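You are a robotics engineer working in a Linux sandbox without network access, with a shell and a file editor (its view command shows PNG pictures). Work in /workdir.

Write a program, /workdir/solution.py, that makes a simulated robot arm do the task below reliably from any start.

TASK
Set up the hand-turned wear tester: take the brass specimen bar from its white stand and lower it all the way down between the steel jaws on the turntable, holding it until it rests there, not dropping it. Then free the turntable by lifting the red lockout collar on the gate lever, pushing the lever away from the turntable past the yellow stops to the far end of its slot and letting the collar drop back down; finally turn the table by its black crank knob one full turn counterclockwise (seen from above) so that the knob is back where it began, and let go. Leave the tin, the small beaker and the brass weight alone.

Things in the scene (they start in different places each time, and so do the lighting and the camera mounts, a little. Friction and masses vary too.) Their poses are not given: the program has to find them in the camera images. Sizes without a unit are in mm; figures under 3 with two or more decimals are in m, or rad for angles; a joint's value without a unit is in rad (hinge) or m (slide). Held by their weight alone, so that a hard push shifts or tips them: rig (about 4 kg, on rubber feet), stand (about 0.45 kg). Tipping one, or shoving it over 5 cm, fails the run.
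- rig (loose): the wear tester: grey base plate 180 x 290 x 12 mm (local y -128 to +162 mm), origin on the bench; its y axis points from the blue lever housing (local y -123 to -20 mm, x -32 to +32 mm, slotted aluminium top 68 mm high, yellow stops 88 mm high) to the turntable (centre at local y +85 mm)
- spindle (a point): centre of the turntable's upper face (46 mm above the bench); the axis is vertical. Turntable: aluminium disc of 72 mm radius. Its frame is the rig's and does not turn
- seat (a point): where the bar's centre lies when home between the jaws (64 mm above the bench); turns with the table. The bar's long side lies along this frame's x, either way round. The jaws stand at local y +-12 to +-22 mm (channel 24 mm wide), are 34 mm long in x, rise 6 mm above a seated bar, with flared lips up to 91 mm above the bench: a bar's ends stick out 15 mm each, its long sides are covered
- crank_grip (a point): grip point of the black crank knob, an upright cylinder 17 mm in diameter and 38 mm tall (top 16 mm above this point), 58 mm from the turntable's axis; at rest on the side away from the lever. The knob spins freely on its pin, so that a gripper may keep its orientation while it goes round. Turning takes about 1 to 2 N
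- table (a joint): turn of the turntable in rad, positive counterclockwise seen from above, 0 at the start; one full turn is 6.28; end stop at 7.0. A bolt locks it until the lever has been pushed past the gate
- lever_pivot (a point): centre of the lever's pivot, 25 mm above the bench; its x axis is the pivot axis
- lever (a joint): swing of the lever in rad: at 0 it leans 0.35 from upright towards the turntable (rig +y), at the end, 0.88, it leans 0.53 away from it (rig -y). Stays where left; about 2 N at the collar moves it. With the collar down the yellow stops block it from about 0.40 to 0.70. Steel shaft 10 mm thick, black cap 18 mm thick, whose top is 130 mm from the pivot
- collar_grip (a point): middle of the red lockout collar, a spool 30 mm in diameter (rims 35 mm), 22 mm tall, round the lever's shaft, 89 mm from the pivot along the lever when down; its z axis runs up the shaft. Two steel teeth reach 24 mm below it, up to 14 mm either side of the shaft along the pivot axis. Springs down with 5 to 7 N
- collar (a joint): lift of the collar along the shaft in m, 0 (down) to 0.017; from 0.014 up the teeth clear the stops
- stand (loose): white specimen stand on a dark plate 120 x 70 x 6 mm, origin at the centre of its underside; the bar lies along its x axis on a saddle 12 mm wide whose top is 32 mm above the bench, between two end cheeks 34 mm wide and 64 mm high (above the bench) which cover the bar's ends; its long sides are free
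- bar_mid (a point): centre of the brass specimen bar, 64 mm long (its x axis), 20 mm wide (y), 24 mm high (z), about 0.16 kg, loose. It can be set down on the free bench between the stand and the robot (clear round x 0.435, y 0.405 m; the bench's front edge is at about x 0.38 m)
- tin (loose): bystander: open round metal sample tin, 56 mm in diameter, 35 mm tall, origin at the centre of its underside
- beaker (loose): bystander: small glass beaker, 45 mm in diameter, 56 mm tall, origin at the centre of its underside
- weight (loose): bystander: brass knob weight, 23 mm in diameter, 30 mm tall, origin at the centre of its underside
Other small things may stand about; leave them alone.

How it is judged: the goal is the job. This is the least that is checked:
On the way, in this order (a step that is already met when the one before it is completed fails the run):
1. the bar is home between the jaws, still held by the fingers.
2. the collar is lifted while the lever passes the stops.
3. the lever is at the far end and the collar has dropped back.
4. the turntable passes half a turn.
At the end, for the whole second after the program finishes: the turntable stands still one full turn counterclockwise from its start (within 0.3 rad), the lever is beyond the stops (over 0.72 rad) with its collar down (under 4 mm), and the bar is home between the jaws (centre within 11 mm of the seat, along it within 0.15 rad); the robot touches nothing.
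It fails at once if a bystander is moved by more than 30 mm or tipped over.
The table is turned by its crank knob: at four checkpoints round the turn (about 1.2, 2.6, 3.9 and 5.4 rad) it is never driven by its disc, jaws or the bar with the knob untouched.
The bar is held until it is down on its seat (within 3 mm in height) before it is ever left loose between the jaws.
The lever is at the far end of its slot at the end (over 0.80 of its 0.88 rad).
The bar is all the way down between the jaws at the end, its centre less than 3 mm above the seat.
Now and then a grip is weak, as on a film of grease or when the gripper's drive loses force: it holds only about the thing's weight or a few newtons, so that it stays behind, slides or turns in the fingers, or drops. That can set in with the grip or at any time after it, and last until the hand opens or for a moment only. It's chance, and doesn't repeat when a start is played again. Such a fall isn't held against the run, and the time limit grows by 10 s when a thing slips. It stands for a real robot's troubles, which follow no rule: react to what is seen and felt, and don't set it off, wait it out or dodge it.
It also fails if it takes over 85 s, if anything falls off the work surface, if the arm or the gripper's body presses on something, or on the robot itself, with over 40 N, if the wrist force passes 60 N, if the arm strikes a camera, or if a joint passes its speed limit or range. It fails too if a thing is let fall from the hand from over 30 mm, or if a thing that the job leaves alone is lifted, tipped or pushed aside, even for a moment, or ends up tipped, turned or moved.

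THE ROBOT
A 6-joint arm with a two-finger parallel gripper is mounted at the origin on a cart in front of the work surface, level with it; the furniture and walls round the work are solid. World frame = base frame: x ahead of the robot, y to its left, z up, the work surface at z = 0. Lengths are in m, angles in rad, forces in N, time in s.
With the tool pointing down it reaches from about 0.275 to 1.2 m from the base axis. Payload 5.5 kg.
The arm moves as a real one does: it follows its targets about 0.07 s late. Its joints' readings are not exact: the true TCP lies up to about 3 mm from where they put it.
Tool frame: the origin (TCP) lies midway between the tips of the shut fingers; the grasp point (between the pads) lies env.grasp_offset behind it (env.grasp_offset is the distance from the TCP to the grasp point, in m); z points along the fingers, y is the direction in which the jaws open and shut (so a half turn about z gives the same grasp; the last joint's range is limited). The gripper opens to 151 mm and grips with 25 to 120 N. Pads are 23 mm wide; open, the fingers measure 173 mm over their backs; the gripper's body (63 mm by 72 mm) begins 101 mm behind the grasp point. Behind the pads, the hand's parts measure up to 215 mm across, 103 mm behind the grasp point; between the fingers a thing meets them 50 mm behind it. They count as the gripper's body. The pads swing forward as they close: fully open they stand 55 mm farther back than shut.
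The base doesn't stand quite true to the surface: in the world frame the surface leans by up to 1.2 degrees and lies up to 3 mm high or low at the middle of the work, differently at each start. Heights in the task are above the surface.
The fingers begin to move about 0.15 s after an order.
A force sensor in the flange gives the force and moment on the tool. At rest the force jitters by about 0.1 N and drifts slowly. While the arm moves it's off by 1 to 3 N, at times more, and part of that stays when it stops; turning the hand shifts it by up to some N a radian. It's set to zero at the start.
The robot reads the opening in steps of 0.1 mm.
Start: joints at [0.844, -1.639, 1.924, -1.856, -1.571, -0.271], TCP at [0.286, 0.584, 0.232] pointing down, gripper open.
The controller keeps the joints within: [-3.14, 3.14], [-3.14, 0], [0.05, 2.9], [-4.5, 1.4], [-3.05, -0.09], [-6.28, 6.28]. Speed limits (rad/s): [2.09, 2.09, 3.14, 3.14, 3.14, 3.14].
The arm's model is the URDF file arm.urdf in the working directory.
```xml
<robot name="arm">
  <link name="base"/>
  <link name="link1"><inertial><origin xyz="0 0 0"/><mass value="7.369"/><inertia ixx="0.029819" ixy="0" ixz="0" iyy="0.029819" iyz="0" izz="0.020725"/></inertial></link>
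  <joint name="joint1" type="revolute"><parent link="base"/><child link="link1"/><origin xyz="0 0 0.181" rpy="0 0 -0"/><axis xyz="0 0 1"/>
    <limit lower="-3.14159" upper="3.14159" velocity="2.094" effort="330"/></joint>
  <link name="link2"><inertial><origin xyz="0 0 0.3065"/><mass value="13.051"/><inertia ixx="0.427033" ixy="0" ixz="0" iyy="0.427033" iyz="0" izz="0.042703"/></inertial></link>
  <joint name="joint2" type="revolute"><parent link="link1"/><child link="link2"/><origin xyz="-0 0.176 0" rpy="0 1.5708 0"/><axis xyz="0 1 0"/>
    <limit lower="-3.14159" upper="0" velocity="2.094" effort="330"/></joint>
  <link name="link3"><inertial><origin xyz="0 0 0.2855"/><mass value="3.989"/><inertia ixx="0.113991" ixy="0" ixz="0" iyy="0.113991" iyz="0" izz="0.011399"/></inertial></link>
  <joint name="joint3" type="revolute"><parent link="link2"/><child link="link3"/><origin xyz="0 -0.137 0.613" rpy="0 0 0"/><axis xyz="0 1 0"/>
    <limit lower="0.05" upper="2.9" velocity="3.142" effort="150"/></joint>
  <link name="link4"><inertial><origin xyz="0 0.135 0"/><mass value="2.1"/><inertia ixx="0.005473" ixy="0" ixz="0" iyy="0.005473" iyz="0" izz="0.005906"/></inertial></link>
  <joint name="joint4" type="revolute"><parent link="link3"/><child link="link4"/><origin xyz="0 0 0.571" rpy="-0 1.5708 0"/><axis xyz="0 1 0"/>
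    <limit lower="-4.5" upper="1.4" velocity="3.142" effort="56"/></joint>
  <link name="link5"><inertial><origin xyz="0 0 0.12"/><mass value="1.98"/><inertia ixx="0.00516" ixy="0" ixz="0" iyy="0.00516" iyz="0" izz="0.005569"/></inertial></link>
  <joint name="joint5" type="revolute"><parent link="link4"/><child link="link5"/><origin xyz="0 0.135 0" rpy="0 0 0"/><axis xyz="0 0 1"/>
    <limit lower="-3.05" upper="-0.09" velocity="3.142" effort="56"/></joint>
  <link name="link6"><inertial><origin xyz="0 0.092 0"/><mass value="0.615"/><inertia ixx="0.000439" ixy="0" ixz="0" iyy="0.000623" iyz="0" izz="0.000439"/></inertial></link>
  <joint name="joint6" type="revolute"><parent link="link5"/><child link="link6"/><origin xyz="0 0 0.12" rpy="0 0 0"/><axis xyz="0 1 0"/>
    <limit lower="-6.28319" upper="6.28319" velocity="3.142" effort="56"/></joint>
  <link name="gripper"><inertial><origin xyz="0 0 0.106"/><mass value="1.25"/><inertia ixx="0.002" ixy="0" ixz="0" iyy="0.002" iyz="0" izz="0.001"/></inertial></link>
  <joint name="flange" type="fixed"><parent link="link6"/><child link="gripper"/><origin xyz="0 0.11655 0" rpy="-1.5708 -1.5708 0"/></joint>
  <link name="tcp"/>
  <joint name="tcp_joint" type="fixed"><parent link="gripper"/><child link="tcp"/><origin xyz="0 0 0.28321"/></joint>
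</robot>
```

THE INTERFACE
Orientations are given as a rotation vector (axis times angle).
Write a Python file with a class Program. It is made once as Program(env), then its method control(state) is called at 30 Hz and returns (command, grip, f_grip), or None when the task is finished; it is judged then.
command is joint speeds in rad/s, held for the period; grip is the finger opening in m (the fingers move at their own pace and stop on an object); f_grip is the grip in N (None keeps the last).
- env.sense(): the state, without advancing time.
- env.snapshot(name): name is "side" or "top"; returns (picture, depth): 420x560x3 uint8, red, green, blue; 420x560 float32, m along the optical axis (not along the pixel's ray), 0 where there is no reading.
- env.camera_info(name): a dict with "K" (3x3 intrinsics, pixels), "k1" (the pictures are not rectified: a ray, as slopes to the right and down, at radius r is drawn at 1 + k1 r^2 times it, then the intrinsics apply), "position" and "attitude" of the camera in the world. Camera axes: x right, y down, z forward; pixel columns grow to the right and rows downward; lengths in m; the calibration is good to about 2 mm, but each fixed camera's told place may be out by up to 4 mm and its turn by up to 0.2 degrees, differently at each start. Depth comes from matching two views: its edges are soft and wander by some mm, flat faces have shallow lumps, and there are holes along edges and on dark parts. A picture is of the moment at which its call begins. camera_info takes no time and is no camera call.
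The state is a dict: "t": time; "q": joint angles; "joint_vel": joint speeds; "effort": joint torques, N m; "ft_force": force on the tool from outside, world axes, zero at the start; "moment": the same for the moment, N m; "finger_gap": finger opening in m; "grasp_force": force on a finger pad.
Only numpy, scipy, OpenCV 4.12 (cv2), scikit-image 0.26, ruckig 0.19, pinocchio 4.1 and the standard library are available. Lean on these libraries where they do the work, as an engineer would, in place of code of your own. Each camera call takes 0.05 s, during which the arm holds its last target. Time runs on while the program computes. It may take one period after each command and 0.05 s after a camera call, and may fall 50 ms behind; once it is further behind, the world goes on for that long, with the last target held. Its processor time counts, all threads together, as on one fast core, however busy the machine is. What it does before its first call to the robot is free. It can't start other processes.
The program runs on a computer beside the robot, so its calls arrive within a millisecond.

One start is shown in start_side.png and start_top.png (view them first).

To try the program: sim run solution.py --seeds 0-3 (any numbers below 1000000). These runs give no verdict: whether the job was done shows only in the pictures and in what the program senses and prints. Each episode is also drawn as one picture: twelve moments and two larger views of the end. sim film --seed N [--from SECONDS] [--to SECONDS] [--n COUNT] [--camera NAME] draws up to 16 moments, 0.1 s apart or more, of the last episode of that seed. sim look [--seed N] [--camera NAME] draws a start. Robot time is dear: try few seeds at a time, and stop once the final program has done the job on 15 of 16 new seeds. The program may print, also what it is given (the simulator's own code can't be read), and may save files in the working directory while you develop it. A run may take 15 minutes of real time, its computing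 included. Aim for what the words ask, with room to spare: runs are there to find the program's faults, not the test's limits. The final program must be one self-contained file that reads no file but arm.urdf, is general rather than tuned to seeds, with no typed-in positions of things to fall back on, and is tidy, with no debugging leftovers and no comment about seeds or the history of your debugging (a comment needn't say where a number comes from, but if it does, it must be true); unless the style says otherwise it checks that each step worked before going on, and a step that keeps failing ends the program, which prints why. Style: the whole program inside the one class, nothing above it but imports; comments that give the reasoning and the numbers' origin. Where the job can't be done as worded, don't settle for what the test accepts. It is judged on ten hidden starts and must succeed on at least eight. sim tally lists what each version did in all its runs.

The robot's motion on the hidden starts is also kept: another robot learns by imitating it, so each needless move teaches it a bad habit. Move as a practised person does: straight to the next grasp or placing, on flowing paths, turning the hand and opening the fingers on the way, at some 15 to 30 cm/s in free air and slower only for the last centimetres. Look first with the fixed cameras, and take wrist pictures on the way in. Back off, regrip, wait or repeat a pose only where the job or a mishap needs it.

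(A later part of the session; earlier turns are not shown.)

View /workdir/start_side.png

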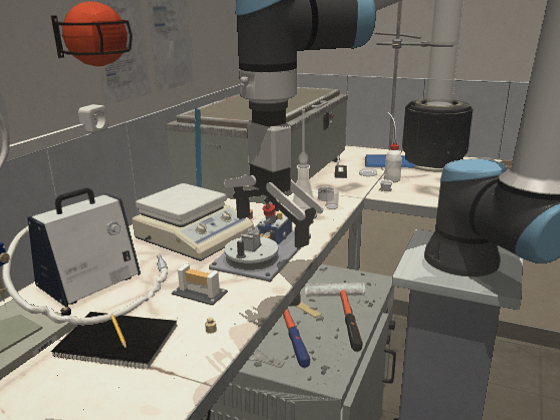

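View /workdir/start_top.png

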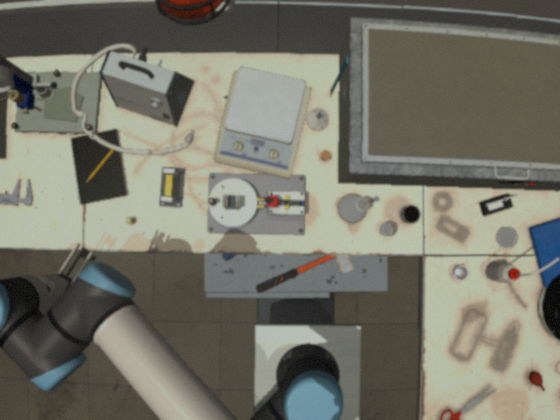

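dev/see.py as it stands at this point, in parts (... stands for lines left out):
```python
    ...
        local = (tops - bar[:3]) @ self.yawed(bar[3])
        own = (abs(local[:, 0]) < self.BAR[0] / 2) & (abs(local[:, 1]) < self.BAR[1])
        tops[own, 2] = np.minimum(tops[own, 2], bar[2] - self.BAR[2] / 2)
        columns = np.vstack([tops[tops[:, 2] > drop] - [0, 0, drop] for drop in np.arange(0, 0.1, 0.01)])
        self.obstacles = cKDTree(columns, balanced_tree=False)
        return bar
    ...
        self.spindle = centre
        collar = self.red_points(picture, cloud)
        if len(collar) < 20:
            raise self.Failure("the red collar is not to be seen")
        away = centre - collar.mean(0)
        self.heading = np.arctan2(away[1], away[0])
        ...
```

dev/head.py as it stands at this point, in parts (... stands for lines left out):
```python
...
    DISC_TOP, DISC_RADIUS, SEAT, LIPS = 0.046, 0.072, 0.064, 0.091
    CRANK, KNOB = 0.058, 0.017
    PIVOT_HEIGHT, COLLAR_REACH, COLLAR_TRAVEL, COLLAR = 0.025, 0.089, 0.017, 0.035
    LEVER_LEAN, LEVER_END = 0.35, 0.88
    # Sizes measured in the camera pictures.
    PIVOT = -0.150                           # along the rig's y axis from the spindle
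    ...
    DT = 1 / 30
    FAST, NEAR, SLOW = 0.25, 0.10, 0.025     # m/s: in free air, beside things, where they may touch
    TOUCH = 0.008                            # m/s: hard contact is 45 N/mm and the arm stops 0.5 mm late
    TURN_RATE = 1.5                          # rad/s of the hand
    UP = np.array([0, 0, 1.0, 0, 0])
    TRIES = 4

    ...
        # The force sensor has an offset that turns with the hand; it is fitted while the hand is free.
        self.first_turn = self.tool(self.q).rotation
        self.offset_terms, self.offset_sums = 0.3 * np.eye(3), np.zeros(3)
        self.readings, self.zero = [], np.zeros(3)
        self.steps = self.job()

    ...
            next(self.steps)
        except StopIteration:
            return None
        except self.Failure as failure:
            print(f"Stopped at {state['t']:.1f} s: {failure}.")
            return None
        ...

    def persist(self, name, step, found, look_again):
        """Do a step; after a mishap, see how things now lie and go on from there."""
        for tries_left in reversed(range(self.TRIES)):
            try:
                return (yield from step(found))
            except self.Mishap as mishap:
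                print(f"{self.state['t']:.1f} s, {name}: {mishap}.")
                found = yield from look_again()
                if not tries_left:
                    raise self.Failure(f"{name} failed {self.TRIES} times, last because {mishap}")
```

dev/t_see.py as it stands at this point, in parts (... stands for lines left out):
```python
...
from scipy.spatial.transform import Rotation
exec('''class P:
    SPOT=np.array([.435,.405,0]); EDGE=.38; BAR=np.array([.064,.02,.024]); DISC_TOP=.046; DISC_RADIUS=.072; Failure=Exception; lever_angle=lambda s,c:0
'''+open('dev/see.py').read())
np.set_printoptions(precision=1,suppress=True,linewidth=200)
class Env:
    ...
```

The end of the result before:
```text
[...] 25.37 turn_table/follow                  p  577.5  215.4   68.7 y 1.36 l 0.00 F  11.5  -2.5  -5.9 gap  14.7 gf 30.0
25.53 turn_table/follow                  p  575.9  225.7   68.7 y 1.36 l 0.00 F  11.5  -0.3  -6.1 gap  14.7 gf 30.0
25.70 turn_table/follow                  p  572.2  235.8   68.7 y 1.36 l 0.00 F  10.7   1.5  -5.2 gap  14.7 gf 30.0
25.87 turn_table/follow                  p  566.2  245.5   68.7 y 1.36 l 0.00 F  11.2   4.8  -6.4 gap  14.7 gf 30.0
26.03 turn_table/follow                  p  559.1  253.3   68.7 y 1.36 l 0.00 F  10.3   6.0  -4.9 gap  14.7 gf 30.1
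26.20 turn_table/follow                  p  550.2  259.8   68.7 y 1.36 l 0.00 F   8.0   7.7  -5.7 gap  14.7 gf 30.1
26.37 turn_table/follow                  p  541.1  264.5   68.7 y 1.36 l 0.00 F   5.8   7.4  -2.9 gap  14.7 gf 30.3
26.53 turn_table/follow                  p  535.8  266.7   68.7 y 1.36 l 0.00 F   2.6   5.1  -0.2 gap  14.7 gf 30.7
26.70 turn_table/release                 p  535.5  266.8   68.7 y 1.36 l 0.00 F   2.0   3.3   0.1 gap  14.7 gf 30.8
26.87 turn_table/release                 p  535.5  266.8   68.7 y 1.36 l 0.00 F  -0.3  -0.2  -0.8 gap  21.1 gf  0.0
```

```bash
cd /workdir; cat > dev/task.py <<'E'
    # ------------------------------------------------------------------ the bar

    def load_bar(self, bar):
        seat = self.on_rig(0, 0, self.SEAT)
        if self.is_home(bar):                # it has slipped into the jaws: take hold and press it down
            grip = self.nearest(self.end_grip(seat, self.heading))
            yield from self.reach(grip, 0.09)
            yield from self.close(self.BAR[0], 40)
            yield from self.press_home(self.pose.copy(), [])
            return
        if self.is_where_put(bar):           # it stayed behind, so it is still upright
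            yield from self.reach(self.end_grip(bar[:3], bar[3] + np.pi / 2), 0.09)
        else:
            bar, width = yield from self.bring_to_bench(bar)
            if width > self.BAR[0] / 2:      # fetched by its ends, which tells nothing of how it lies
                bar, width = yield from self.bring_to_bench(bar)
            if width > self.BAR[1:].mean():  # a fall has left it on its side, too wide for the jaws
                bar = yield from self.roll_upright(bar)
            self.put = bar
            # Opened to 90 mm the fingers clear the bar's corners, so the hand turns where it is.
            yield from self.follow(self.plan([(self.end_grip(bar[:3], bar[3] + np.pi / 2), 0.04)]))
        yield from self.close(self.BAR[0], 40)
        grip = self.nearest(self.end_grip(seat, self.heading))
        mouth = grip + (self.LIPS - self.SEAT + self.BAR[2] / 2) * self.UP   # underside level with the lips
        above = mouth + 0.028 * self.UP
        # It climbs on the way, and is at full height before it comes over the knob.
        lifted = self.pose + 0.25 * (above - self.pose)
        lifted[2] = above[2]
        yield from self.press_home(grip, [(lifted, self.FAST), (above, self.FAST),
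                                          (mouth + 0.005 * self.UP, self.NEAR), (grip + 0.003 * self.UP, self.SLOW)])

    def is_home(self, bar):
        return (np.linalg.norm(bar[:2] - self.spindle[:2]) < 0.011 and abs(bar[2] - self.SEAT) < 0.01
                and abs(np.cos(bar[3] - self.heading)) < 0.15)

    def is_where_put(self, bar):
        """Rolling over would have moved it by 22 mm."""
        return (self.put is not None and np.linalg.norm(bar[:2] - self.put[:2]) < 0.008
                and abs(np.sin(bar[3] - self.put[3])) < 0.2)

    def side_grip(self, centre, yaw):
        """Fingertips 8 mm above the bar's underside, so that it meets the bench before they do."""
        return self.hand(centre, yaw, 0, self.BAR[1], 0.004)

    def end_grip(self, centre, yaw, lean=0.0):
        """Fingertips 6 mm above the bar's underside; a leaning pad's corner hangs lower than its middle."""
        return self.hand(centre, yaw, lean, self.BAR[0], 0.006 - 0.008 * abs(np.tan(lean)))

    def choose_grip(self, bar):
        """(pose, width, opening): by the sides at the middle, unless a fall has left that blocked."""
        along, across = self.yawed(bar[3]).T[:2]
        sides, ends = self.BAR[1:].mean(), self.BAR[0]
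        choices = [(self.side_grip(bar[:3] + s * along, bar[3]), sides, opening, 0.1 * abs(s) + penalty)
                   for s in (0, 0.012, -0.012, 0.022, -0.022) for opening, penalty in ((0.05, 0), (0.034, 0.002))]
        choices += [(self.end_grip(bar[:3] + s * across, bar[3] + np.pi / 2), ends, 0.078, 0.1 * abs(s) + 0.003)
                    for s in (0, 0.007, -0.007)]
        pose, width, opening, _ = max(choices, key=lambda c: min(self.room(c[0], c[2]), 0.009) - c[3])
        return self.nearest(pose), width, opening

    def bring_to_bench(self, bar):
        """Fetch the bar and set it down on the free bench. Returns its new pose and the width gripped."""
        grip, width, opening = self.choose_grip(bar)
        yield from self.reach(grip, opening)
        by_ends, width = width > self.BAR[0] / 2, (yield from self.close(width, 25))
        self.calibrate()
        # Where the hand is on the bar, now that the camera's error is known. Along y the grip has centred it.
        x, _, z = (self.pose[:3] - self.shift - bar[:3]) @ self.yawed(grip[3])
        spot = self.free_spot(grip[3] if by_ends else grip[3] + np.pi / 2)
        yaw = spot[3] + np.pi / 2 if by_ends else spot[3]
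        yield from self.set_down(np.r_[spot[:3] + self.shift + self.yawed(yaw) @ [x, 0, z], yaw, 0], width)
        return spot, width

    def free_spot(self, yaw, lean=0.0):
        """A pose for the bar near SPOT with room for an end grip at about this yaw: upright, square to
        the jaws and with room to turn into it from the side grip, or leaning, whichever way is free."""
        square = self.heading + np.pi * np.round((yaw - self.heading) / np.pi)
        yaws, sweep = (yaw + np.arange(-4, 4) * np.pi / 4, [0]) if lean else ([square], np.linspace(0, np.pi / 2, 5))

        def merit(choice):
            dx, dy, turned = choice
            grip = self.end_grip(self.SPOT + [dx, dy, self.BAR[2] / 2], turned, lean)
            room = self.room([grip - [0, 0, 0, back, 0] for back in sweep], 0.09)
            return min(room, 0.025) - 0.1 * np.hypot(2 * dx, dy) - 0.002 * abs(turned - yaw)

        dx, dy, turned = max(itertools.product((0, -0.01), (0, -0.02, -0.04), yaws), key=merit)
        return np.r_[self.SPOT + [dx, dy, self.BAR[2] / 2], turned - np.pi / 2]

    def set_down(self, place, width):
        """Carry the bar to this hand pose on the bench, feel it touch and let go."""
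        for _ in range(self.TRIES):
            lifted, above = self.pose.copy(), place.copy()
            lifted[2] = above[2] = max(place[2] + self.passing_height(self.pose, place, 0.04) + 0.02,
                                       self.pose[2] + 0.025)
            # The last 15 mm are slow because a bar that has slid in the fingers lands early.
            path = self.plan([(lifted, 0.15), (above, self.FAST), (place + 0.018 * self.UP, 0.15),
                              (place + 0.003 * self.UP, self.SLOW), (place - 0.008 * self.UP, self.TOUCH)])
            landed = yield from self.follow(path, holding=width, until=self.touchdown(place[2] + 0.022))
            if self.pose[2] < place[2] + 0.025:   # any higher it has brushed something: go over that
                yield from self.release(width, 0.09)
                if not landed:
                    raise self.Mishap("the bar was not felt to touch the bench")
                return
        raise self.Failure("the way to the free bench is blocked")

    def touchdown(self, below):
        """A test for follow: is the bar resting on something? The force is counted from when the
        TCP comes down past this height. A lip of the jaws does not count: it pushes sideways too."""
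        def test():
            force = self.force()
            if self.pose[2] >= below and np.linalg.norm(force) < 8:
                self.tare()
            elif self.velocity[2] <= 0 and self.velocity.any():
                return force[2] > 4 + 1.2 * np.hypot(*force[:2]) or force[2] > 22
            return False
        return test

    def roll_upright(self, bar):
        """Give the bar a quarter turn about its length: pick it up leaning one way, put it down the other."""
        grips = [self.end_grip(bar[:3], bar[3] + np.pi / 2, lean) for lean in (np.pi / 4, -np.pi / 4)]
        grip = max(grips, key=lambda pose: self.room(pose, 0.09))
        yield from self.follow(self.plan([(self.end_grip(bar[:3], grip[3]), 0.04), (grip, 0.04)]))
        yield from self.close(self.BAR[0], 40)
        spot = self.free_spot(grip[3], -grip[4])
        # On its side its centre lay 2 mm below the point gripped; rolled, that becomes 2 mm across.
        gripped = spot[:3] - 0.002 * np.sign(grip[4]) * self.yawed(spot[3])[:, 1]
        yield from self.set_down(self.end_grip(gripped, spot[3] + np.pi / 2, -grip[4]), self.BAR[0])
        return spot

    def press_home(self, grip, approach):
        """Lower the bar to its seat, giving way to the lips and jaws, and let go once it rests there."""
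        path = self.plan(approach + [(grip - 0.005 * self.UP, self.TOUCH)])
        touched = yield from self.follow(path, holding=self.BAR[0], give=self.sideways, slow_at=4,
                                         until=self.touchdown(grip[2] + 0.048))
        short = self.pose[2] - grip[2]
        if short > 0.0035:                   # caught on the jaws, or slid in the fingers: not to be let go here
            self.put = None
            yield from self.set_down(self.end_grip(self.free_spot(grip[3])[:3], grip[3]), self.BAR[0])
            raise self.Mishap(f"the bar stopped {1000 * short:.0f} mm above its seat")
        yield from self.release(self.BAR[0], 0.078)
        if not touched:
            raise self.Mishap("the bar was not felt to reach its seat")

    def look_for_bar(self):
        yield from self.let_go()
        # From just above if the arm leaves it in view, else from where the arm stood at the start.
        for view in (np.r_[self.pose[:2], max(self.pose[2], 0.15), self.pose[3], 0], self.nearest(self.home)):
            yield from self.follow(self.plan([(view, self.FAST)]))
            bar = self.find_bar(*self.env.snapshot("top"))
            if bar is not None:
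                return bar
        raise self.Failure("the bar is lost from sight")

    # ------------------------------------------------------------------ the lever

    def on_collar(self, angle, lift):
        """The hand pose that holds the collar. The hand turns with the lever, so that the pads do not rub,
        but leans 0.43 rad more towards the turntable: there is tall glassware beyond the far end."""
        centre = self.on_rig(0, self.PIVOT, self.PIVOT_HEIGHT) + (self.COLLAR_REACH + lift) * self.lever_axes(angle)[0]
        return self.nearest(self.hand(centre, self.heading, self.LEVER_LEAN - angle + 0.43, self.COLLAR, 0.014))

    def lever_axes(self, angle):
        """Directions up the shaft and onwards along the swing."""
        s, c = np.sin(self.LEVER_LEAN - angle), np.cos(self.LEVER_LEAN - angle)
        return self.yawed(self.heading) @ [s, 0, c], self.yawed(self.heading) @ [-c, 0, s]

    def throw_lever(self, angle):
        grip = self.on_collar(angle, 0)
        # The open fingers rise clear of the bar, then pass either side of the jaws and the lever's cap.
        risen = self.pose + max(0, grip[2] - self.pose[2]) * self.UP
        risen[4] += 0.3 * (grip[4] - risen[4])
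        yield from self.follow(self.plan([(risen, 0.15), (grip, 0.15)]), opening=0.055)
        yield from self.close(self.COLLAR, 40)
        self.shift += self.pose[:3] - grip[:3]
        lift, spring = yield from self.lift_collar(angle)
        reached, stopped = yield from self.swing_lever(angle, lift, spring)
        yield from self.release(self.COLLAR, 0.055)
        if not stopped or reached < self.LEVER_END - 0.07:
            raise self.Mishap(f"the lever was not felt to reach the far end (hand at {reached:.2f} rad)")
        picture, depth = self.env.snapshot("side")
        collar = self.red_points(picture, self.cloud("side", depth))
        print("collar", len(collar), np.median(collar[:, 2]), reached, lift, spring)

    def lift_collar(self, angle):
        """Pull the collar up until its top stop is felt. Returns the lift and the spring's force."""
        shaft, down, spring = self.lever_axes(angle)[0], self.on_collar(angle, 0), 0.0

        def lift():
            return (self.pose - down)[:3] @ shaft

        def at_top():
            nonlocal spring
            pull = -self.force() @ shaft
            if lift() < self.COLLAR_TRAVEL - 0.003:
                spring = min(pull, 9)
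                return pull > 13
            return pull > max(spring + 2.5, 7)

        # Over the stops the collar is already nearly up, so there the whole lift is slow.
        brisk = [] if self.STOPS[0] - 0.05 < angle < self.STOPS[1] + 0.05 else [(self.on_collar(angle, 0.0145), 0.035)]
        path = self.plan(brisk + [(self.on_collar(angle, self.COLLAR_TRAVEL + 0.004), self.TOUCH)], 0.25)
        if not (yield from self.follow(path, holding=self.COLLAR, until=at_top)):
            raise self.Mishap("the collar did not come up")
        return lift(), spring

    def swing_lever(self, angle, lift, spring):
        """Push on until something stops the lever. Returns its angle and whether a stop was felt."""
        lean = self.pose[4]

        def now():
            return angle + abs(self.pose[4] - lean)

        def hold_up():
            """Keep the collar lightly against its top stop, whatever the error in the pivot's place."""
            shaft, onwards = self.lever_axes(now())
            return 0.0003 * (self.force() @ shaft + spring + 2) * shaft + self.yielding(np.cross(shaft, onwards))

        def stopped():
            shaft, onwards = self.lever_axes(now())
            fallen = now() < self.STOPS[0] + 0.05 and -self.force() @ shaft < spring - 4.5
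            return fallen or -self.force() @ onwards > 9

        # In rad/s: slower where a fallen collar would strike the stops, and slow into the far end.
        marks = [(self.STOPS[0] - 0.06, 0.65), (self.STOPS[0] + 0.05, 0.4), (self.LEVER_END - 0.06, 0.65),
                 (self.LEVER_END + 0.08, 0.11)]
        angles = self.sweep(angle, [mark for mark in marks if mark[0] > angle], 0.35)
        path = np.array([self.on_collar(a, lift) for a in angles])
        felt = yield from self.follow(path, holding=self.COLLAR, give=hold_up, until=stopped, slow_at=spring + 8)
        return now(), felt

    def look_for_lever(self):
        yield from self.let_go()
        # The arm hides the collar from above, so it stands aside, over the free bench.
        back = self.pose + np.r_[-0.06 * self.turn_of(self.pose)[:, 2], 0, 0]
        aside = np.r_[self.SPOT[:2], 0.18, self.pose[3], 0]
        yield from self.follow(self.plan([(back, 0.15), (aside, self.FAST)]))
        picture, depth = self.env.snapshot("top")
        return self.lever_angle(self.red_points(picture, self.cloud("top", depth)))

    def lever_angle(self, collar):
        """From the collar's two flanks, which the cap does not hide."""
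        if len(collar) < 20:
            raise self.Failure("the red collar is not to be seen")
        p = (collar - self.spindle) @ self.yawed(self.heading)
        along = p[abs(p[:, 1] - p[:, 1].mean()) > 0.009, 0].mean()
        return np.clip(self.LEVER_LEAN - np.arcsin((along - self.PIVOT) / self.COLLAR_REACH), 0, self.LEVER_END)

    # ------------------------------------------------------------------ the crank

    def on_knob(self, angle):
        centre = self.on_rig(-self.CRANK * np.sin(angle), self.CRANK * np.cos(angle), self.KNOB_TOP - 0.016)
        return self.nearest(self.hand(centre, self.heading, 0, self.KNOB, 0.008))

    def turn_table(self, angle):
        self.table = angle
        yield from self.reach(self.on_knob(angle), 0.04)
        yield from self.close(self.KNOB, 30)
        # The circle starts from where the grip really is. It ends with the pads square to the
        # knob's travel, so a knob that has slid along them still comes to the right place.
        off = self.pose - self.on_knob(angle)
        path = np.array([self.on_knob(a) + off for a in self.sweep(angle, [(2 * np.pi, 1.8)], 0.6)])

        def jammed():
            x, y, _ = (self.pose[:3] - self.shift - self.spindle) @ self.yawed(self.heading)
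            self.table = np.unwrap([self.table, np.arctan2(y, x)])[1]
            return np.linalg.norm(self.force()) > 25

        if (yield from self.follow(path, holding=self.KNOB, give=self.sideways, until=jammed, slow_at=9)):
            raise self.Mishap("the table does not turn freely")
        yield from self.release(self.KNOB, 0.04)
        yield from self.follow(self.plan([(self.pose + 0.06 * self.UP, 0.15)]))
        if abs(self.table - 2 * np.pi) > 0.15:
            raise self.Mishap(f"the table stopped at {self.table:.2f} rad")

    def look_for_knob(self):
        """The table's angle, seen from above while the hand waits over the lever."""
        yield from self.let_go()
        aside = np.r_[self.on_rig(0, self.PIVOT, 0.19), self.pose[3:]]
        yield from self.follow(self.plan([(np.r_[self.pose[:2], 0.16, self.pose[3:]], 0.15), (aside, self.FAST)]))
        p = (self.cloud("top", self.env.snapshot("top")[1]) - self.on_rig(0, 0, 0)) @ self.yawed(self.heading)
        knob = p[(abs(np.hypot(p[..., 0], p[..., 1]) - self.CRANK) < 0.014) & (abs(p[..., 2] - self.KNOB_TOP) < 0.015)]
        if len(knob) < 6:
            raise self.Failure("the crank knob is not to be seen")
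        x, y, _ = np.median(knob, axis=0)
        return np.unwrap([self.table, np.arctan2(y, x)])[1]

    # ------------------------------------------------------------------ the hand

    @staticmethod
    def setback(gap):
        """How far the fingertips stand behind the TCP. Links of 79.3 mm give the 55 mm at full opening."""
        return 0.0793 - np.sqrt(0.0793 ** 2 - (gap / 2) ** 2)

    def turn_of(self, pose):
        s, c = np.sin(pose[4]), np.cos(pose[4])
        return self.yawed(pose[3]) @ np.array([[c, 0, -s], [0, -1, 0], [-s, 0, -c]])

    def hand(self, point, yaw, lean, gap, depth):
        """The pose in which the fingertips, at this gap, reach `depth` past a point that the camera saw."""
        pose = np.r_[point + self.shift, yaw, lean]
        pose[:3] += (depth + self.setback(gap)) * self.turn_of(pose)[:, 2]
        return pose

    def nearest(self, pose):
        """The same grasp, turned by half turns to the one nearest the hand's present yaw."""
        halves = np.round((self.pose[3] - pose[3]) / np.pi)
        return np.r_[pose[:3], pose[3] + halves * np.pi, pose[4] * (-1) ** halves]

    def room(self, poses, gap):
        """Distance from the hand's outline, in one pose or several, to the nearest obstacle."""
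        # (half width, half span, distance behind the tips) of the fingertips, the knuckles and the body.
        rings = [(0.012, gap / 2 + out, back) for out, back in ((0, 0), (0.011, 0), (0.011, 0.025), (0.032, 0.05))]
        rings += [(0.032, span, back) for span in (0, 0.036) for back in (0.11, 0.16)]
        outline = np.array([(x * i, y * j, -back - self.setback(gap))
                            for x, y, back in rings for i in (-1, 0, 1) for j in (-1, 1)])
        points = [outline @ self.turn_of(pose).T + pose[:3] - self.shift for pose in np.atleast_2d(poses)]
        return min(self.obstacles.query(points, distance_upper_bound=0.03)[0].min(), 0.03)

    def passing_height(self, start, end, radius):
        """The top of the highest obstacle within this radius of the line between two poses."""
        p = self.tops[:, :2] + self.shift[:2] - start[:2]
        line = (end - start)[:2]
        part = np.clip(p @ line / (line @ line + 1e-9), 0, 1)
        return self.tops[np.linalg.norm(p - part[:, None] * line, axis=1) < radius, 2].max(initial=0)

    def reach(self, grip, opening):
        """Go over to a grip and down onto it, turning the hand and setting the fingers on the way."""
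        grip = self.nearest(grip)
        above = grip.copy()
        above[2] = max(self.passing_height(grip, grip, 0.06), grip[2] + 0.02) + 0.035
        risen = self.pose + 0.15 * (above - self.pose)
        risen[2] = above[2]
        legs = [(risen, self.FAST)] if self.pose[2] < above[2] else []
        legs.append((above, self.FAST))
        # After a mishap things may not lie as they seem, so the last centimetres are slower.
        legs += [(grip + 0.025 * self.UP, self.NEAR), (grip, self.SLOW if self.wary else self.NEAR)]
        yield from self.follow(self.plan(legs), opening=opening)

    def close(self, width, force):
        """Grip something this wide, check that it is there and return its width. The last millimetres
        are slow and the hand gives way meanwhile, so that it centres itself instead of dragging things."""
        self.grip_force = force
        self.tare()
        gaps = [self.state["finger_gap"]]
        self.opening = min(self.opening, width + 0.008)
        while self.opening > 0 or np.ptp(gaps[-3:]) > 0.0002:
            self.opening = self.opening - 0.0012 if self.opening > width - 0.006 else 0.0
            yield from self.step(self.pose + np.r_[self.sideways() * self.DT, 0, 0])
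            gaps.append(self.state["finger_gap"])
        if abs(gaps[-1] + self.SQUEEZE - width) > 0.005:
            raise self.Mishap(f"the fingers closed to {1000 * gaps[-1]:.0f} mm")
        return gaps[-1] + self.SQUEEZE

    def release(self, width, opening):
        """Open, and wait until the pads are clear of a thing this wide."""
        self.opening = opening
        for _ in range(45):
            if self.state["finger_gap"] > min(width + 0.006, opening - 0.002):
                return
            yield from self.step(self.pose)
        raise self.Failure("the fingers do not open")

    def let_go(self):
        """After a mishap: stop the fingers, and free whatever may still be between them."""
        if self.opening == 0:
            opening = max(self.state["finger_gap"] + 0.015, 0.04)
            yield from self.release(opening, opening)

    # ------------------------------------------------------------------ moving and feeling

    def smoothed(self, times, values, blend):
        """Values, one per period, that pass through these. Averaging over `blend` seconds rounds the
        corners and the changes of speed, so that the hand flows through them without stopping."""
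        window = np.hanning(round(blend / self.DT) + 2)[1:-1]
        t = np.arange(2 - len(window), np.ceil(times[-1] / self.DT) + len(window)) * self.DT
        return np.convolve(np.interp(t, times, values), window / window.sum(), "valid")

    def plan(self, legs, blend=0.45):
        """A path from the present pose along legs of (pose, speed)."""
        poses = np.array([self.pose] + [pose for pose, _ in legs])
        spans = [max(np.linalg.norm(move[:3]) / speed, *(abs(move[3:]) / self.TURN_RATES), 1e-6)
                 for move, (_, speed) in zip(np.diff(poses, axis=0), legs)]
        return np.column_stack([self.smoothed(np.cumsum([0] + spans), values, blend) for values in poses.T])

    def sweep(self, start, legs, blend):
        """Angles along legs of (angle, rate). Smoothing the angle, not the pose, keeps an arc's radius."""
        angles = np.array([start] + [angle for angle, _ in legs])
        spans = abs(np.diff(angles)) / [rate for _, rate in legs] + 1e-6
        return self.smoothed(np.cumsum([0, *spans]), angles, blend)

    def follow(self, path, holding=None, until=None, give=None, slow_at=None, opening=None):
        """Run along a path; stop and return True as soon as `until` does.
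        holding: the width of what is in the fingers.
        give: returns the speed at which the hand yields from the path.
        slow_at: the force from which it slows down, to give the yielding time to work.
        opening: for the fingers, once they have left what they were round."""
        if not holding:
            self.tare()
        yielded, progress = np.zeros(5), 0.0
        while progress <= len(path) - 1:
            load = np.linalg.norm(self.force())
            if holding and self.state["finger_gap"] < holding - 0.007:
                yield from self.brake()
                raise self.Mishap("it slipped out of the fingers")
            if (until and until()) or (holding and load > 35):
                yield from self.halt()
                return True
            if not holding and load > 12:
                yield from self.halt()
                raise self.Mishap("the hand bumped into something")
            if give:
                yielded[:3] += give() * self.DT
            if opening and (opening > self.opening or np.linalg.norm((self.pose - path[0])[:3]) > 0.03):
                self.opening = opening
            i = int(progress)
            pose = path[i] + (progress - i) * (path[min(i + 1, len(path) - 1)] - path[i])
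            yield from self.step(pose + yielded, free=not holding)
            progress += np.interp(load, (slow_at, slow_at + 10), (1, 0.15)) if slow_at else 1
        return False

    def halt(self):
        """Stop at a contact: take back the 0.07 s by which the target runs ahead of the arm."""
        yield from self.step(self.pose - 0.07 * self.velocity)
        yield from self.step(self.pose)

    def brake(self):
        velocity = self.velocity
        for part in np.linspace(1, 0, 6)[1:]:
            yield from self.step(self.pose + part * velocity * self.DT)

    def step(self, pose, free=False):
        """One control period: aim the joints at this pose, then take the next force reading."""
        goal = self.bench * pin.SE3(self.turn_of(pose), pose[:3])
        q = self.q.copy()
        for _ in range(2):
            tool = self.tool(q)
            error = np.r_[goal.translation - tool.translation, pin.log3(goal.rotation @ tool.rotation.T)]
            jacobian = pin.computeFrameJacobian(self.model, self.data, q, self.tcp, pin.LOCAL_WORLD_ALIGNED)
            q += np.linalg.solve(jacobian, error)
        if np.any(q < self.model.lowerPositionLimit + 0.05) or np.any(q > self.model.upperPositionLimit - 0.05):
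            raise self.Failure("the next move is out of the arm's range")
        speeds = (q - self.q) / self.DT
        self.joint_speeds = speeds / max(1, np.max(abs(speeds) / (0.8 * self.model.velocityLimit)))
        self.q = self.q + self.joint_speeds * self.DT
        self.pose, self.velocity = pose, (pose - self.pose) / self.DT
        yield
        turned = self.tool(self.state["q"]).rotation - self.first_turn
        if free:
            self.offset_terms += turned.T @ turned
            self.offset_sums += turned.T @ self.state["ft_force"]
        self.reading = self.state["ft_force"] - turned @ np.linalg.solve(self.offset_terms, self.offset_sums)

    def tool(self, q):
        pin.framesForwardKinematics(self.model, self.data, q)
        return self.data.oMf[self.tcp].copy()

    def tare(self):
        self.zero = self.reading

    def force(self):
        return self.reading - self.zero

    def yielding(self, axis):
        """The speed at which to give way to the force along an axis; 2 N may be the sensor's own."""
        force = self.force() @ axis
        return 0.0003 * (force - np.clip(force, -2, 2)) * np.asarray(axis)

    def sideways(self):
        return self.yielding([1, 0, 0]) + self.yielding([0, 1, 0])

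E
python3 - <<'E'
h=open('dev/head.py').read()
h=h.replace("    TURN_RATE = 1.5                          # rad/s of the hand\n","    TURN_RATES = np.array([1.6, 0.9])        # rad/s of yaw and of lean\n    SQUEEZE = 0.0015                         # the gap reads this much less than the thing gripped\n")
h=h.replace("LEVER_LEAN, LEVER_END = 0.35, 0.88","LEVER_LEAN, STOPS, LEVER_END = 0.35, (0.40, 0.70), 0.88")
h=h.replace("self.readings, self.zero = [], np.zeros(3)","self.reading, self.zero = np.zeros(3), np.zeros(3)\n        self.put = None                      # where the bar was last set down upright\n        self.wary = False                    # whether this step has had a mishap")
h=h.replace("except self.Failure as failure","except (self.Failure, self.Mishap) as failure")
h=h.replace("        for tries_left in","        self.wary = False\n        for tries_left in").replace("                found = yield","                self.wary = True\n                found = yield")
open('dev/head.py','w').write(h)
s=open('dev/see.py').read()
s=s.replace("        columns = np.vstack","        self.tops = tops\n        columns = np.vstack")
open('dev/see.py','w').write(s)
E
sh dev/mk.sh; sim run dev/logged.py --seeds 1-3; for i in 1 2 3; do python3 dev/show.py -$i; echo; done
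```

```text
seed 1: ran (49.04 s, 0.16 s of it while the program computed)
  peaks (forces smoothed over 0.04 s; joint_speed as a share of its limit): {'wrist_N': 13.97, 'joint_speed': 0.51}
  printed:
    534402
    13.3 s, loading the bar: the bar stopped 31 mm above its seat.
    26.5 s, loading the bar: the bar stopped 30 mm above its seat.
    39.7 s, loading the bar: the bar stopped 31 mm above its seat.
    44.8 s, loading the bar: it slipped out of the fingers.
    Stopped at 47.6 s: loading the bar failed 4 times, last because it slipped out of the fingers.
    shift [ 2.7 -1.8  2. ] lever 0.064 spindle [0.494 0.243 0.046] 1.42
seed 2: ran (28.32 s, 0.15 s of it while the program computed)
  peaks (forces smoothed over 0.04 s; joint_speed as a share of its limit): {'wrist_N': 37.78, 'joint_speed': 0.51}
  printed:
    263501
    collar 58 0.10415268 0.8416954068556611 0.019025714285714267 6.672140960577444
    Done in 26.9 s.
    shift [-1.6  0.7  1.4] lever 0.102 spindle [0.505 0.212 0.046] 1.4
seed 3: ran (43.81 s, 0.16 s of it while the program computed)
  peaks (forces smoothed over 0.04 s; joint_speed as a share of its limit): {'wrist_N': 22.04, 'joint_speed': 0.51}
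  printed:
    264151
    8.4 s, loading the bar: it slipped out of the fingers.
    16.9 s, loading the bar: the bar stopped 34 mm above its seat.
    collar 50 0.10375363 0.8307634264437185 0.018225714285714265 6.6879728188305245
    Done in 42.4 s.
    shift [1.2 3.5 2. ] lever 0.01 spindle [0.476 0.206 0.046] 1.6
seed 1 drawn, picture: /workdir/pics/film_10_1.png
seed 2 drawn, picture: /workdir/pics/film_10_2.png
seed 3 drawn, picture: /workdir/pics/film_10_3.png
3 run
pk  3  2.66 ad_bar/bring_to_bench/reach/follow p  555.5  427.2   39.6 y 0.23 l 0.00 F  -0.3  -0.3  -0.0 gap  50.0 gf  0.0
pk  8  3.23 load_bar/bring_to_bench/close      p  555.5  427.1   39.6 y 0.23 l 0.00 F   0.1  -0.2   2.5 gap  18.5 gf 25.0
pk  4  5.91 bar/bring_to_bench/set_down/follow p  425.4  404.1    6.7 y-0.15 l 0.00 F  -1.8  -0.1   3.8 gap  18.5 gf 25.5
pk 13  5.97 ring_to_bench/set_down/follow/halt p  425.4  404.1    7.2 y-0.15 l 0.00 F  -3.0  -0.5  12.3 gap  18.5 gf 26.4
pk  3  6.21 ar/bring_to_bench/set_down/release p  425.4  404.1    7.2 y-0.15 l 0.00 F  -1.0   0.1   1.8 gap  24.9 gf  0.0
pk  2  7.64 load_bar/follow                    p  427.9  403.7    2.4 y 1.42 l 0.00 F   1.1   0.8  -0.1 gap  90.0 gf  0.0
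pk  8  8.14 load_bar/close                     p  427.9  403.7    2.4 y 1.42 l 0.00 F  -0.1   0.5   4.5 gap  62.6 gf 42.9
pk  6 10.24 load_bar/press_home/follow         p  496.9  241.4   83.3 y 1.42 l 0.00 F   0.1   0.9   0.4 gap  62.5 gf 43.1
pk 21 10.31 load_bar/press_home/follow/halt    p  496.9  241.4   85.1 y 1.42 l 0.00 F  -2.3   0.6  20.5 gap  62.5 gf 44.9
pk  4 13.01 oad_bar/press_home/set_down/follow p  427.9  403.7    2.2 y 1.42 l 0.00 F  -1.5  -0.7   4.0 gap  62.5 gf 43.5
pk 13 13.07 ar/press_home/set_down/follow/halt p  427.9  403.7    2.8 y 1.42 l 0.00 F  -2.3  -0.1  13.0 gap  62.5 gf 44.2
pk  4 13.31 ad_bar/press_home/set_down/release p  427.9  403.7    2.8 y 1.42 l 0.00 F  -0.7   0.0   2.3 gap  68.9 gf  0.0
pk  4 14.34 look_for_bar/follow                p  427.9  403.7  150.0 y 1.42 l 0.00 F  -0.5  -0.3   0.0 gap  90.0 gf  0.0
pk  2 17.12 ad_bar/bring_to_bench/reach/follow p  429.8  406.7   11.8 y-0.14 l 0.00 F   0.2  -0.4   0.2 gap  50.0 gf  0.0
pk  7 17.69 load_bar/bring_to_bench/close      p  429.8  406.7   11.8 y-0.14 l 0.00 F  -0.2   0.4   2.4 gap  18.3 gf 25.2
pk  3 19.04 bar/bring_to_bench/set_down/follow p  427.8  403.3   11.6 y-0.15 l 0.00 F   0.2  -0.8  -1.8 gap  18.3 gf 24.9
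pk  7 19.11 ring_to_bench/set_down/follow/halt p  427.8  403.3   12.1 y-0.15 l 0.00 F  -0.9  -1.0   7.2 gap  18.3 gf 26.0
pk  1 19.34 ar/bring_to_bench/set_down/release p  427.8  403.3   12.1 y-0.15 l 0.00 F   0.2  -0.4  -0.3 gap  24.7 gf  0.0
pk  2 20.77 load_bar/follow                    p  427.9  403.3    1.0 y 1.42 l 0.00 F  -0.4   1.0   0.2 gap  90.0 gf  0.0
pk  7 21.27 load_bar/close                     p  427.9  403.3    1.0 y 1.42 l 0.00 F  -0.0   0.5   3.9 gap  62.6 gf 42.9
pk  5 23.38 load_bar/press_home/follow         p  496.9  241.0   81.7 y 1.42 l 0.00 F  -1.2   0.3  -0.4 gap  62.6 gf 43.1
pk 20 23.44 load_bar/press_home/follow/halt    p  496.9  241.0   83.5 y 1.42 l 0.00 F  -3.5   0.4  20.1 gap  62.6 gf 44.9
pk  3 26.14 oad_bar/press_home/set_down/follow p  427.9  403.3    0.8 y 1.42 l 0.00 F  -1.5  -1.1   3.0 gap  62.6 gf 43.5
pk 12 26.21 ar/press_home/set_down/follow/halt p  427.9  403.3    1.4 y 1.42 l 0.00 F  -1.9  -0.4  11.9 gap  62.6 gf 44.2
pk  2 26.44 ad_bar/press_home/set_down/release p  427.9  403.3    1.4 y 1.42 l 0.00 F  -0.6  -0.4   1.2 gap  69.0 gf  0.0
pk  2 27.48 look_for_bar/follow                p  427.9  403.3  150.0 y 1.42 l 0.00 F  -0.2  -0.3   0.2 gap  90.0 gf  0.0
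pk  2 30.26 ad_bar/bring_to_bench/reach/follow p  429.7  405.6    9.6 y-0.15 l 0.00 F  -0.6   0.2  -0.1 gap  50.0 gf  0.0
pk  6 30.82 load_bar/bring_to_bench/close      p  429.7  405.6    9.6 y-0.15 l 0.00 F   0.1   0.6   2.6 gap  18.4 gf 25.2
pk  3 32.27 bar/bring_to_bench/set_down/follow p  427.9  403.3    9.3 y-0.15 l 0.00 F  -0.1  -0.3  -1.2 gap  18.4 gf 24.9
pk 10 32.34 ring_to_bench/set_down/follow/halt p  427.9  403.3    9.8 y-0.15 l 0.00 F  -1.7  -0.3   9.7 gap  18.4 gf 26.3
pk  1 32.58 ar/bring_to_bench/set_down/release p  427.9  403.3    9.8 y-0.15 l 0.00 F  -0.1   0.1   0.1 gap  24.8 gf  0.0
pk  2 34.01 load_bar/follow                    p  427.8  403.3    1.6 y 1.42 l 0.00 F   0.9  -0.4  -0.5 gap  90.0 gf  0.0
pk  8 34.51 load_bar/close                     p  427.8  403.3    1.6 y 1.42 l 0.00 F  -0.1   0.3   4.5 gap  62.6 gf 42.9
pk  6 36.61 load_bar/press_home/follow         p  496.8  241.0   82.4 y 1.42 l 0.00 F   0.2   0.8   0.3 gap  62.6 gf 43.1
pk 21 36.67 load_bar/press_home/follow/halt    p  496.8  241.0   84.2 y 1.42 l 0.00 F  -2.1   0.1  20.9 gap  62.6 gf 44.9
pk  2 39.38 oad_bar/press_home/set_down/follow p  427.8  403.3    1.4 y 1.42 l 0.00 F  -0.1  -0.3   1.8 gap  62.6 gf 43.3
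pk 13 39.44 ar/press_home/set_down/follow/halt p  427.8  403.3    1.9 y 1.42 l 0.00 F  -1.9  -0.8  12.6 gap  62.6 gf 44.2
pk  3 39.67 ad_bar/press_home/set_down/release p  427.8  403.3    1.9 y 1.42 l 0.00 F  -0.5  -0.3   2.3 gap  68.9 gf  0.0
pk  4 40.71 look_for_bar/follow                p  427.8  403.3  150.0 y 1.42 l 0.00 F  -0.0   0.0  -0.3 gap  90.0 gf  0.0
pk  3 43.49 ad_bar/bring_to_bench/reach/follow p  429.6  406.1    9.7 y-0.14 l 0.00 F   0.1  -0.2   0.2 gap  50.0 gf  0.0
pk  7 44.06 load_bar/bring_to_bench/close      p  429.6  406.1    9.7 y-0.14 l 0.00 F  -0.2  -0.2   3.0 gap  18.4 gf 25.1
pk  4 44.58 bar/bring_to_bench/set_down/follow p  428.2  403.9   27.4 y-0.15 l 0.00 F  -0.0  -0.5  -0.1 gap  13.8 gf  0.0
pk  1 44.74 ing_to_bench/set_down/follow/brake p  427.8  403.2   27.2 y-0.15 l 0.00 F  -0.4  -0.1  -1.2 gap   0.0 gf  0.0
pk  1 45.14 look_for_bar/let_go/release        p  427.8  403.2   27.2 y-0.15 l 0.00 F  -0.1   0.1  -0.7 gap  33.0 gf  0.0
pk  3 47.56 look_for_bar/follow                p  282.3  583.6  229.0 y 1.12 l 0.00 F   0.9  -0.2   0.3 gap  40.0 gf  0.0

pk  2  2.62 ad_bar/bring_to_bench/reach/follow p  534.3  409.0   38.3 y-0.21 l 0.00 F   0.1   0.5  -0.7 gap  50.0 gf  0.0
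pk  8  3.16 load_bar/bring_to_bench/close      p  534.3  409.0   38.3 y-0.21 l 0.00 F  -0.8  -0.4   2.8 gap  18.7 gf 24.6
pk  1  5.54 bar/bring_to_bench/set_down/follow p  425.8  368.6    8.1 y 0.03 l 0.00 F   0.7  -0.3   0.4 gap  18.1 gf 31.3
pk 12  5.61 ring_to_bench/set_down/follow/halt p  425.8  368.6    8.6 y 0.03 l 0.00 F  -0.8  -0.6  10.3 gap  18.1 gf 32.6
pk  3  5.84 ar/bring_to_bench/set_down/release p  425.8  368.6    8.6 y 0.03 l 0.00 F   0.6  -0.4   2.7 gap  24.5 gf  0.0
pk  2  7.28 load_bar/follow                    p  426.9  368.6    1.4 y 1.60 l 0.00 F  -0.3  -0.7   0.0 gap  90.0 gf  0.0
pk 10  7.78 load_bar/close                     p  426.9  368.6    1.4 y 1.60 l 0.00 F  -0.6   0.1   5.4 gap  62.6 gf 42.5
pk  7  8.18 load_bar/press_home/follow         p  431.2  355.6   40.6 y 1.60 l 0.00 F   0.7   0.1  -1.6 gap  63.1 gf  0.0
pk  3  8.34 load_bar/press_home/follow/brake   p  432.8  350.6   55.5 y 1.60 l 0.00 F   0.2  -1.1   2.8 gap  21.7 gf  0.0
pk  3  8.74 look_for_bar/let_go/release        p  432.8  350.6   55.5 y 1.60 l 0.00 F   0.2   0.8  -0.4 gap  33.0 gf  0.0
pk  2  9.57 look_for_bar/follow                p  432.8  350.6  150.0 y 1.60 l 0.00 F   0.3  -0.5   1.2 gap  40.0 gf  0.0
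pk  3 11.72 load_bar/reach/follow              p  433.4  365.3    5.5 y 1.66 l 0.00 F  -0.1   0.2   0.0 gap  90.0 gf  0.0
pk 14 12.22 load_bar/close                     p  433.4  365.3    5.5 y 1.66 l 0.00 F  -0.9  -0.0   7.1 gap  62.5 gf 41.9
pk  8 14.16 load_bar/press_home/follow         p  478.3  210.0   85.2 y 1.60 l 0.00 F  -1.7   1.1   2.9 gap  62.4 gf 43.6
pk 27 14.22 load_bar/press_home/follow/halt    p  478.3  210.0   87.0 y 1.60 l 0.00 F  -4.5  -1.5  26.1 gap  62.4 gf 45.5
pk 12 16.52 oad_bar/press_home/set_down/follow p  426.9  368.6    4.5 y 1.60 l 0.00 F  -2.3  -0.5   6.3 gap  62.4 gf 44.0
pk 30 16.59 ar/press_home/set_down/follow/halt p  426.9  368.6    5.6 y 1.60 l 0.00 F  -5.5  -0.5  29.3 gap  62.4 gf 45.7
pk 10 16.82 ad_bar/press_home/set_down/release p  426.9  368.6    5.6 y 1.60 l 0.00 F  -0.9   0.4   1.7 gap  68.8 gf  0.0
pk  3 17.86 look_for_bar/follow                p  426.9  368.6  150.0 y 1.60 l 0.00 F   0.6   0.3   0.7 gap  90.0 gf  0.0
pk  2 20.64 ad_bar/bring_to_bench/reach/follow p  430.8  371.8    9.5 y 3.16 l 0.00 F  -0.1   0.1   0.0 gap  50.0 gf  0.0
pk  7 21.21 load_bar/bring_to_bench/close      p  430.8  371.8    9.5 y 3.16 l 0.00 F  -0.1  -0.2   3.3 gap  18.5 gf 25.0
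pk  4 22.73 bar/bring_to_bench/set_down/follow p  426.9  368.3    9.1 y 3.17 l 0.00 F   0.1  -0.2  -1.7 gap  18.4 gf 24.9
pk 11 22.79 ring_to_bench/set_down/follow/halt p  426.9  368.3    9.7 y 3.17 l 0.00 F  -1.8  -0.4  10.4 gap  18.4 gf 26.5
pk  2 23.02 ar/bring_to_bench/set_down/release p  426.9  368.3    9.7 y 3.17 l 0.00 F   0.1   0.0   0.0 gap  24.8 gf  0.0
pk  1 24.46 load_bar/follow                    p  427.4  368.3    1.2 y 4.74 l 0.00 F  -0.6  -0.4   0.1 gap  90.0 gf  0.0
pk 12 24.96 load_bar/close                     p  427.4  368.3    1.2 y 4.74 l 0.00 F  -0.6  -0.2   5.4 gap  62.7 gf 42.3
pk  6 28.52 load_bar/press_home/follow         p  478.8  209.7   52.6 y 4.74 l 0.00 F  -1.4   1.3   3.1 gap  62.6 gf 43.6
pk 11 28.59 load_bar/press_home/follow/halt    p  478.8  209.7   53.1 y 4.74 l 0.00 F  -2.5   1.4  10.7 gap  62.6 gf 44.3
pk  4 28.82 load_bar/press_home/release        p  478.8  209.7   53.1 y 4.74 l 0.00 F  -0.8   1.8   1.8 gap  69.0 gf  0.0
pk  3 30.46 throw_lever/follow                 p  482.9   78.3   99.4 y 4.74 l-0.77 F  -0.0  -0.7  -0.8 gap  55.0 gf  0.0
pk 25 31.02 throw_lever/close                  p  481.6   78.5   99.4 y 4.74 l-0.77 F -14.2   4.2  13.6 gap  31.7 gf 38.8
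pk 18 32.09 throw_lever/lift_collar/follow     p  481.5   84.8  117.1 y 4.74 l-0.77 F  -3.1  -4.6  -7.3 gap  31.5 gf 41.0
pk 15 32.16 hrow_lever/lift_collar/follow/halt p  481.5   84.6  116.6 y 4.74 l-0.77 F  -0.8  -6.4 -13.8 gap  31.4 gf 41.6
pk 20 34.12 throw_lever/swing_lever/follow     p  483.7   11.3  102.0 y 4.74 l 0.06 F  -0.9  11.7  -8.6 gap  31.4 gf 42.9
pk 13 34.19 hrow_lever/swing_lever/follow/halt p  483.7   11.8  102.4 y 4.74 l 0.05 F  -3.1  10.9  -2.3 gap  31.4 gf 43.5
pk 17 34.42 throw_lever/release                p  483.7   11.8  102.4 y 4.74 l 0.05 F  -0.1   0.7   0.9 gap  37.7 gf  0.0
pk  3 36.54 turn_table/reach/follow            p  475.8  267.9   65.5 y 4.74 l 0.00 F  -0.0  -0.2  -0.9 gap  40.0 gf  0.0
pk  6 37.08 turn_table/close                   p  475.8  267.9   65.5 y 4.74 l 0.00 F  -0.8  -0.5   3.8 gap  14.8 gf 29.8
pk 13 41.31 turn_table/follow                  p  473.4  268.1   65.5 y 4.74 l 0.00 F   1.3  -2.4   2.0 gap  14.8 gf 30.3
pk  7 41.54 turn_table/release                 p  473.4  268.1   65.5 y 4.74 l 0.00 F   0.2   0.3  -0.8 gap  21.1 gf  0.0
pk  2 42.38 turn_table/follow                  p  473.4  268.1  125.5 y 4.74 l 0.00 F  -0.8   0.1   0.6 gap  40.0 gf  0.0

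pk  3  2.65 ad_bar/bring_to_bench/reach/follow p  560.5  422.9   38.2 y-0.28 l 0.00 F   0.2   0.2  -0.2 gap  50.0 gf  0.0
pk  8  3.22 load_bar/bring_to_bench/close      p  560.5  422.9   38.2 y-0.28 l 0.00 F  -0.2  -0.5   3.1 gap  18.6 gf 24.9
pk  2  5.97 bar/bring_to_bench/set_down/follow p  435.0  385.1    5.7 y-0.17 l 0.00 F  -0.9  -0.3   1.5 gap  18.5 gf 24.9
pk 15  6.03 ring_to_bench/set_down/follow/halt p  435.0  385.1    6.3 y-0.17 l 0.00 F  -3.4  -0.9  14.5 gap  18.5 gf 26.6
pk  4  6.27 ar/bring_to_bench/set_down/release p  435.0  385.1    6.3 y-0.17 l 0.00 F  -0.3  -0.4   2.8 gap  24.9 gf  0.0
pk  2  7.70 load_bar/follow                    p  435.2  385.1    0.7 y 1.40 l 0.00 F  -0.1  -0.4  -0.5 gap  90.0 gf  0.0
pk  9  8.20 load_bar/close                     p  435.1  385.1    0.7 y 1.40 l 0.00 F  -0.8   0.0   5.4 gap  62.6 gf 42.6
pk  6 11.73 load_bar/press_home/follow         p  505.7  212.0   52.8 y 1.40 l 0.00 F  -0.6  -0.1   0.5 gap  62.6 gf 43.2
pk 13 11.80 load_bar/press_home/follow/halt    p  505.7  212.0   53.4 y 1.40 l 0.00 F  -3.9  -1.1  12.3 gap  62.6 gf 44.2
pk  5 12.03 load_bar/press_home/release        p  505.7  212.0   53.4 y 1.40 l 0.00 F   0.0   0.9   2.4 gap  69.0 gf  0.0
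pk  2 13.73 throw_lever/follow                 p  482.6   75.8  100.3 y 1.40 l 0.68 F  -0.2   0.5  -0.6 gap  55.0 gf  0.0
pk 40 14.30 throw_lever/close                  p  480.8   76.5  100.3 y 1.40 l 0.68 F -21.9   8.8  23.7 gap  31.8 gf 38.0
pk 31 15.47 throw_lever/lift_collar/follow     p  481.6   81.2  119.2 y 1.40 l 0.68 F  -8.7  -2.1  -6.3 gap  31.5 gf 41.0
pk 18 15.53 hrow_lever/lift_collar/follow/halt p  481.6   81.1  118.7 y 1.40 l 0.68 F  -6.2  -4.5 -16.0 gap  31.4 gf 41.9
pk 19 17.37 throw_lever/swing_lever/follow     p  469.8   15.6  102.2 y 1.40 l-0.07 F  -3.0  13.2  -5.8 gap  31.4 gf 43.1
pk 16 17.43 hrow_lever/swing_lever/follow/halt p  470.0   16.2  102.6 y 1.40 l-0.06 F  -4.5  14.5  -1.6 gap  31.4 gf 43.6
pk 19 17.67 throw_lever/release                p  470.0   16.2  102.6 y 1.40 l-0.06 F  -0.6   0.1   0.5 gap  37.8 gf  0.0
pk  3 19.82 turn_table/reach/follow            p  513.5  269.9   65.0 y 1.40 l 0.00 F  -0.1   0.3  -0.3 gap  40.0 gf  0.0
pk  9 20.35 turn_table/close                   p  513.5  269.9   65.0 y 1.40 l 0.00 F  -1.1  -0.6   4.1 gap  14.8 gf 29.8
pk 18 25.82 turn_table/follow                  p  509.6  270.4   65.0 y 1.40 l 0.00 F   1.4   0.8   1.9 gap  14.8 gf 30.4
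pk  7 26.05 turn_table/release                 p  509.6  270.4   65.0 y 1.40 l 0.00 F   0.6   0.3   0.2 gap  21.1 gf  0.0
pk  2 26.88 turn_table/follow                  p  509.6  270.4  125.0 y 1.40 l 0.00 F  -0.6  -0.1   0.6 gap  40.0 gf  0.0
```

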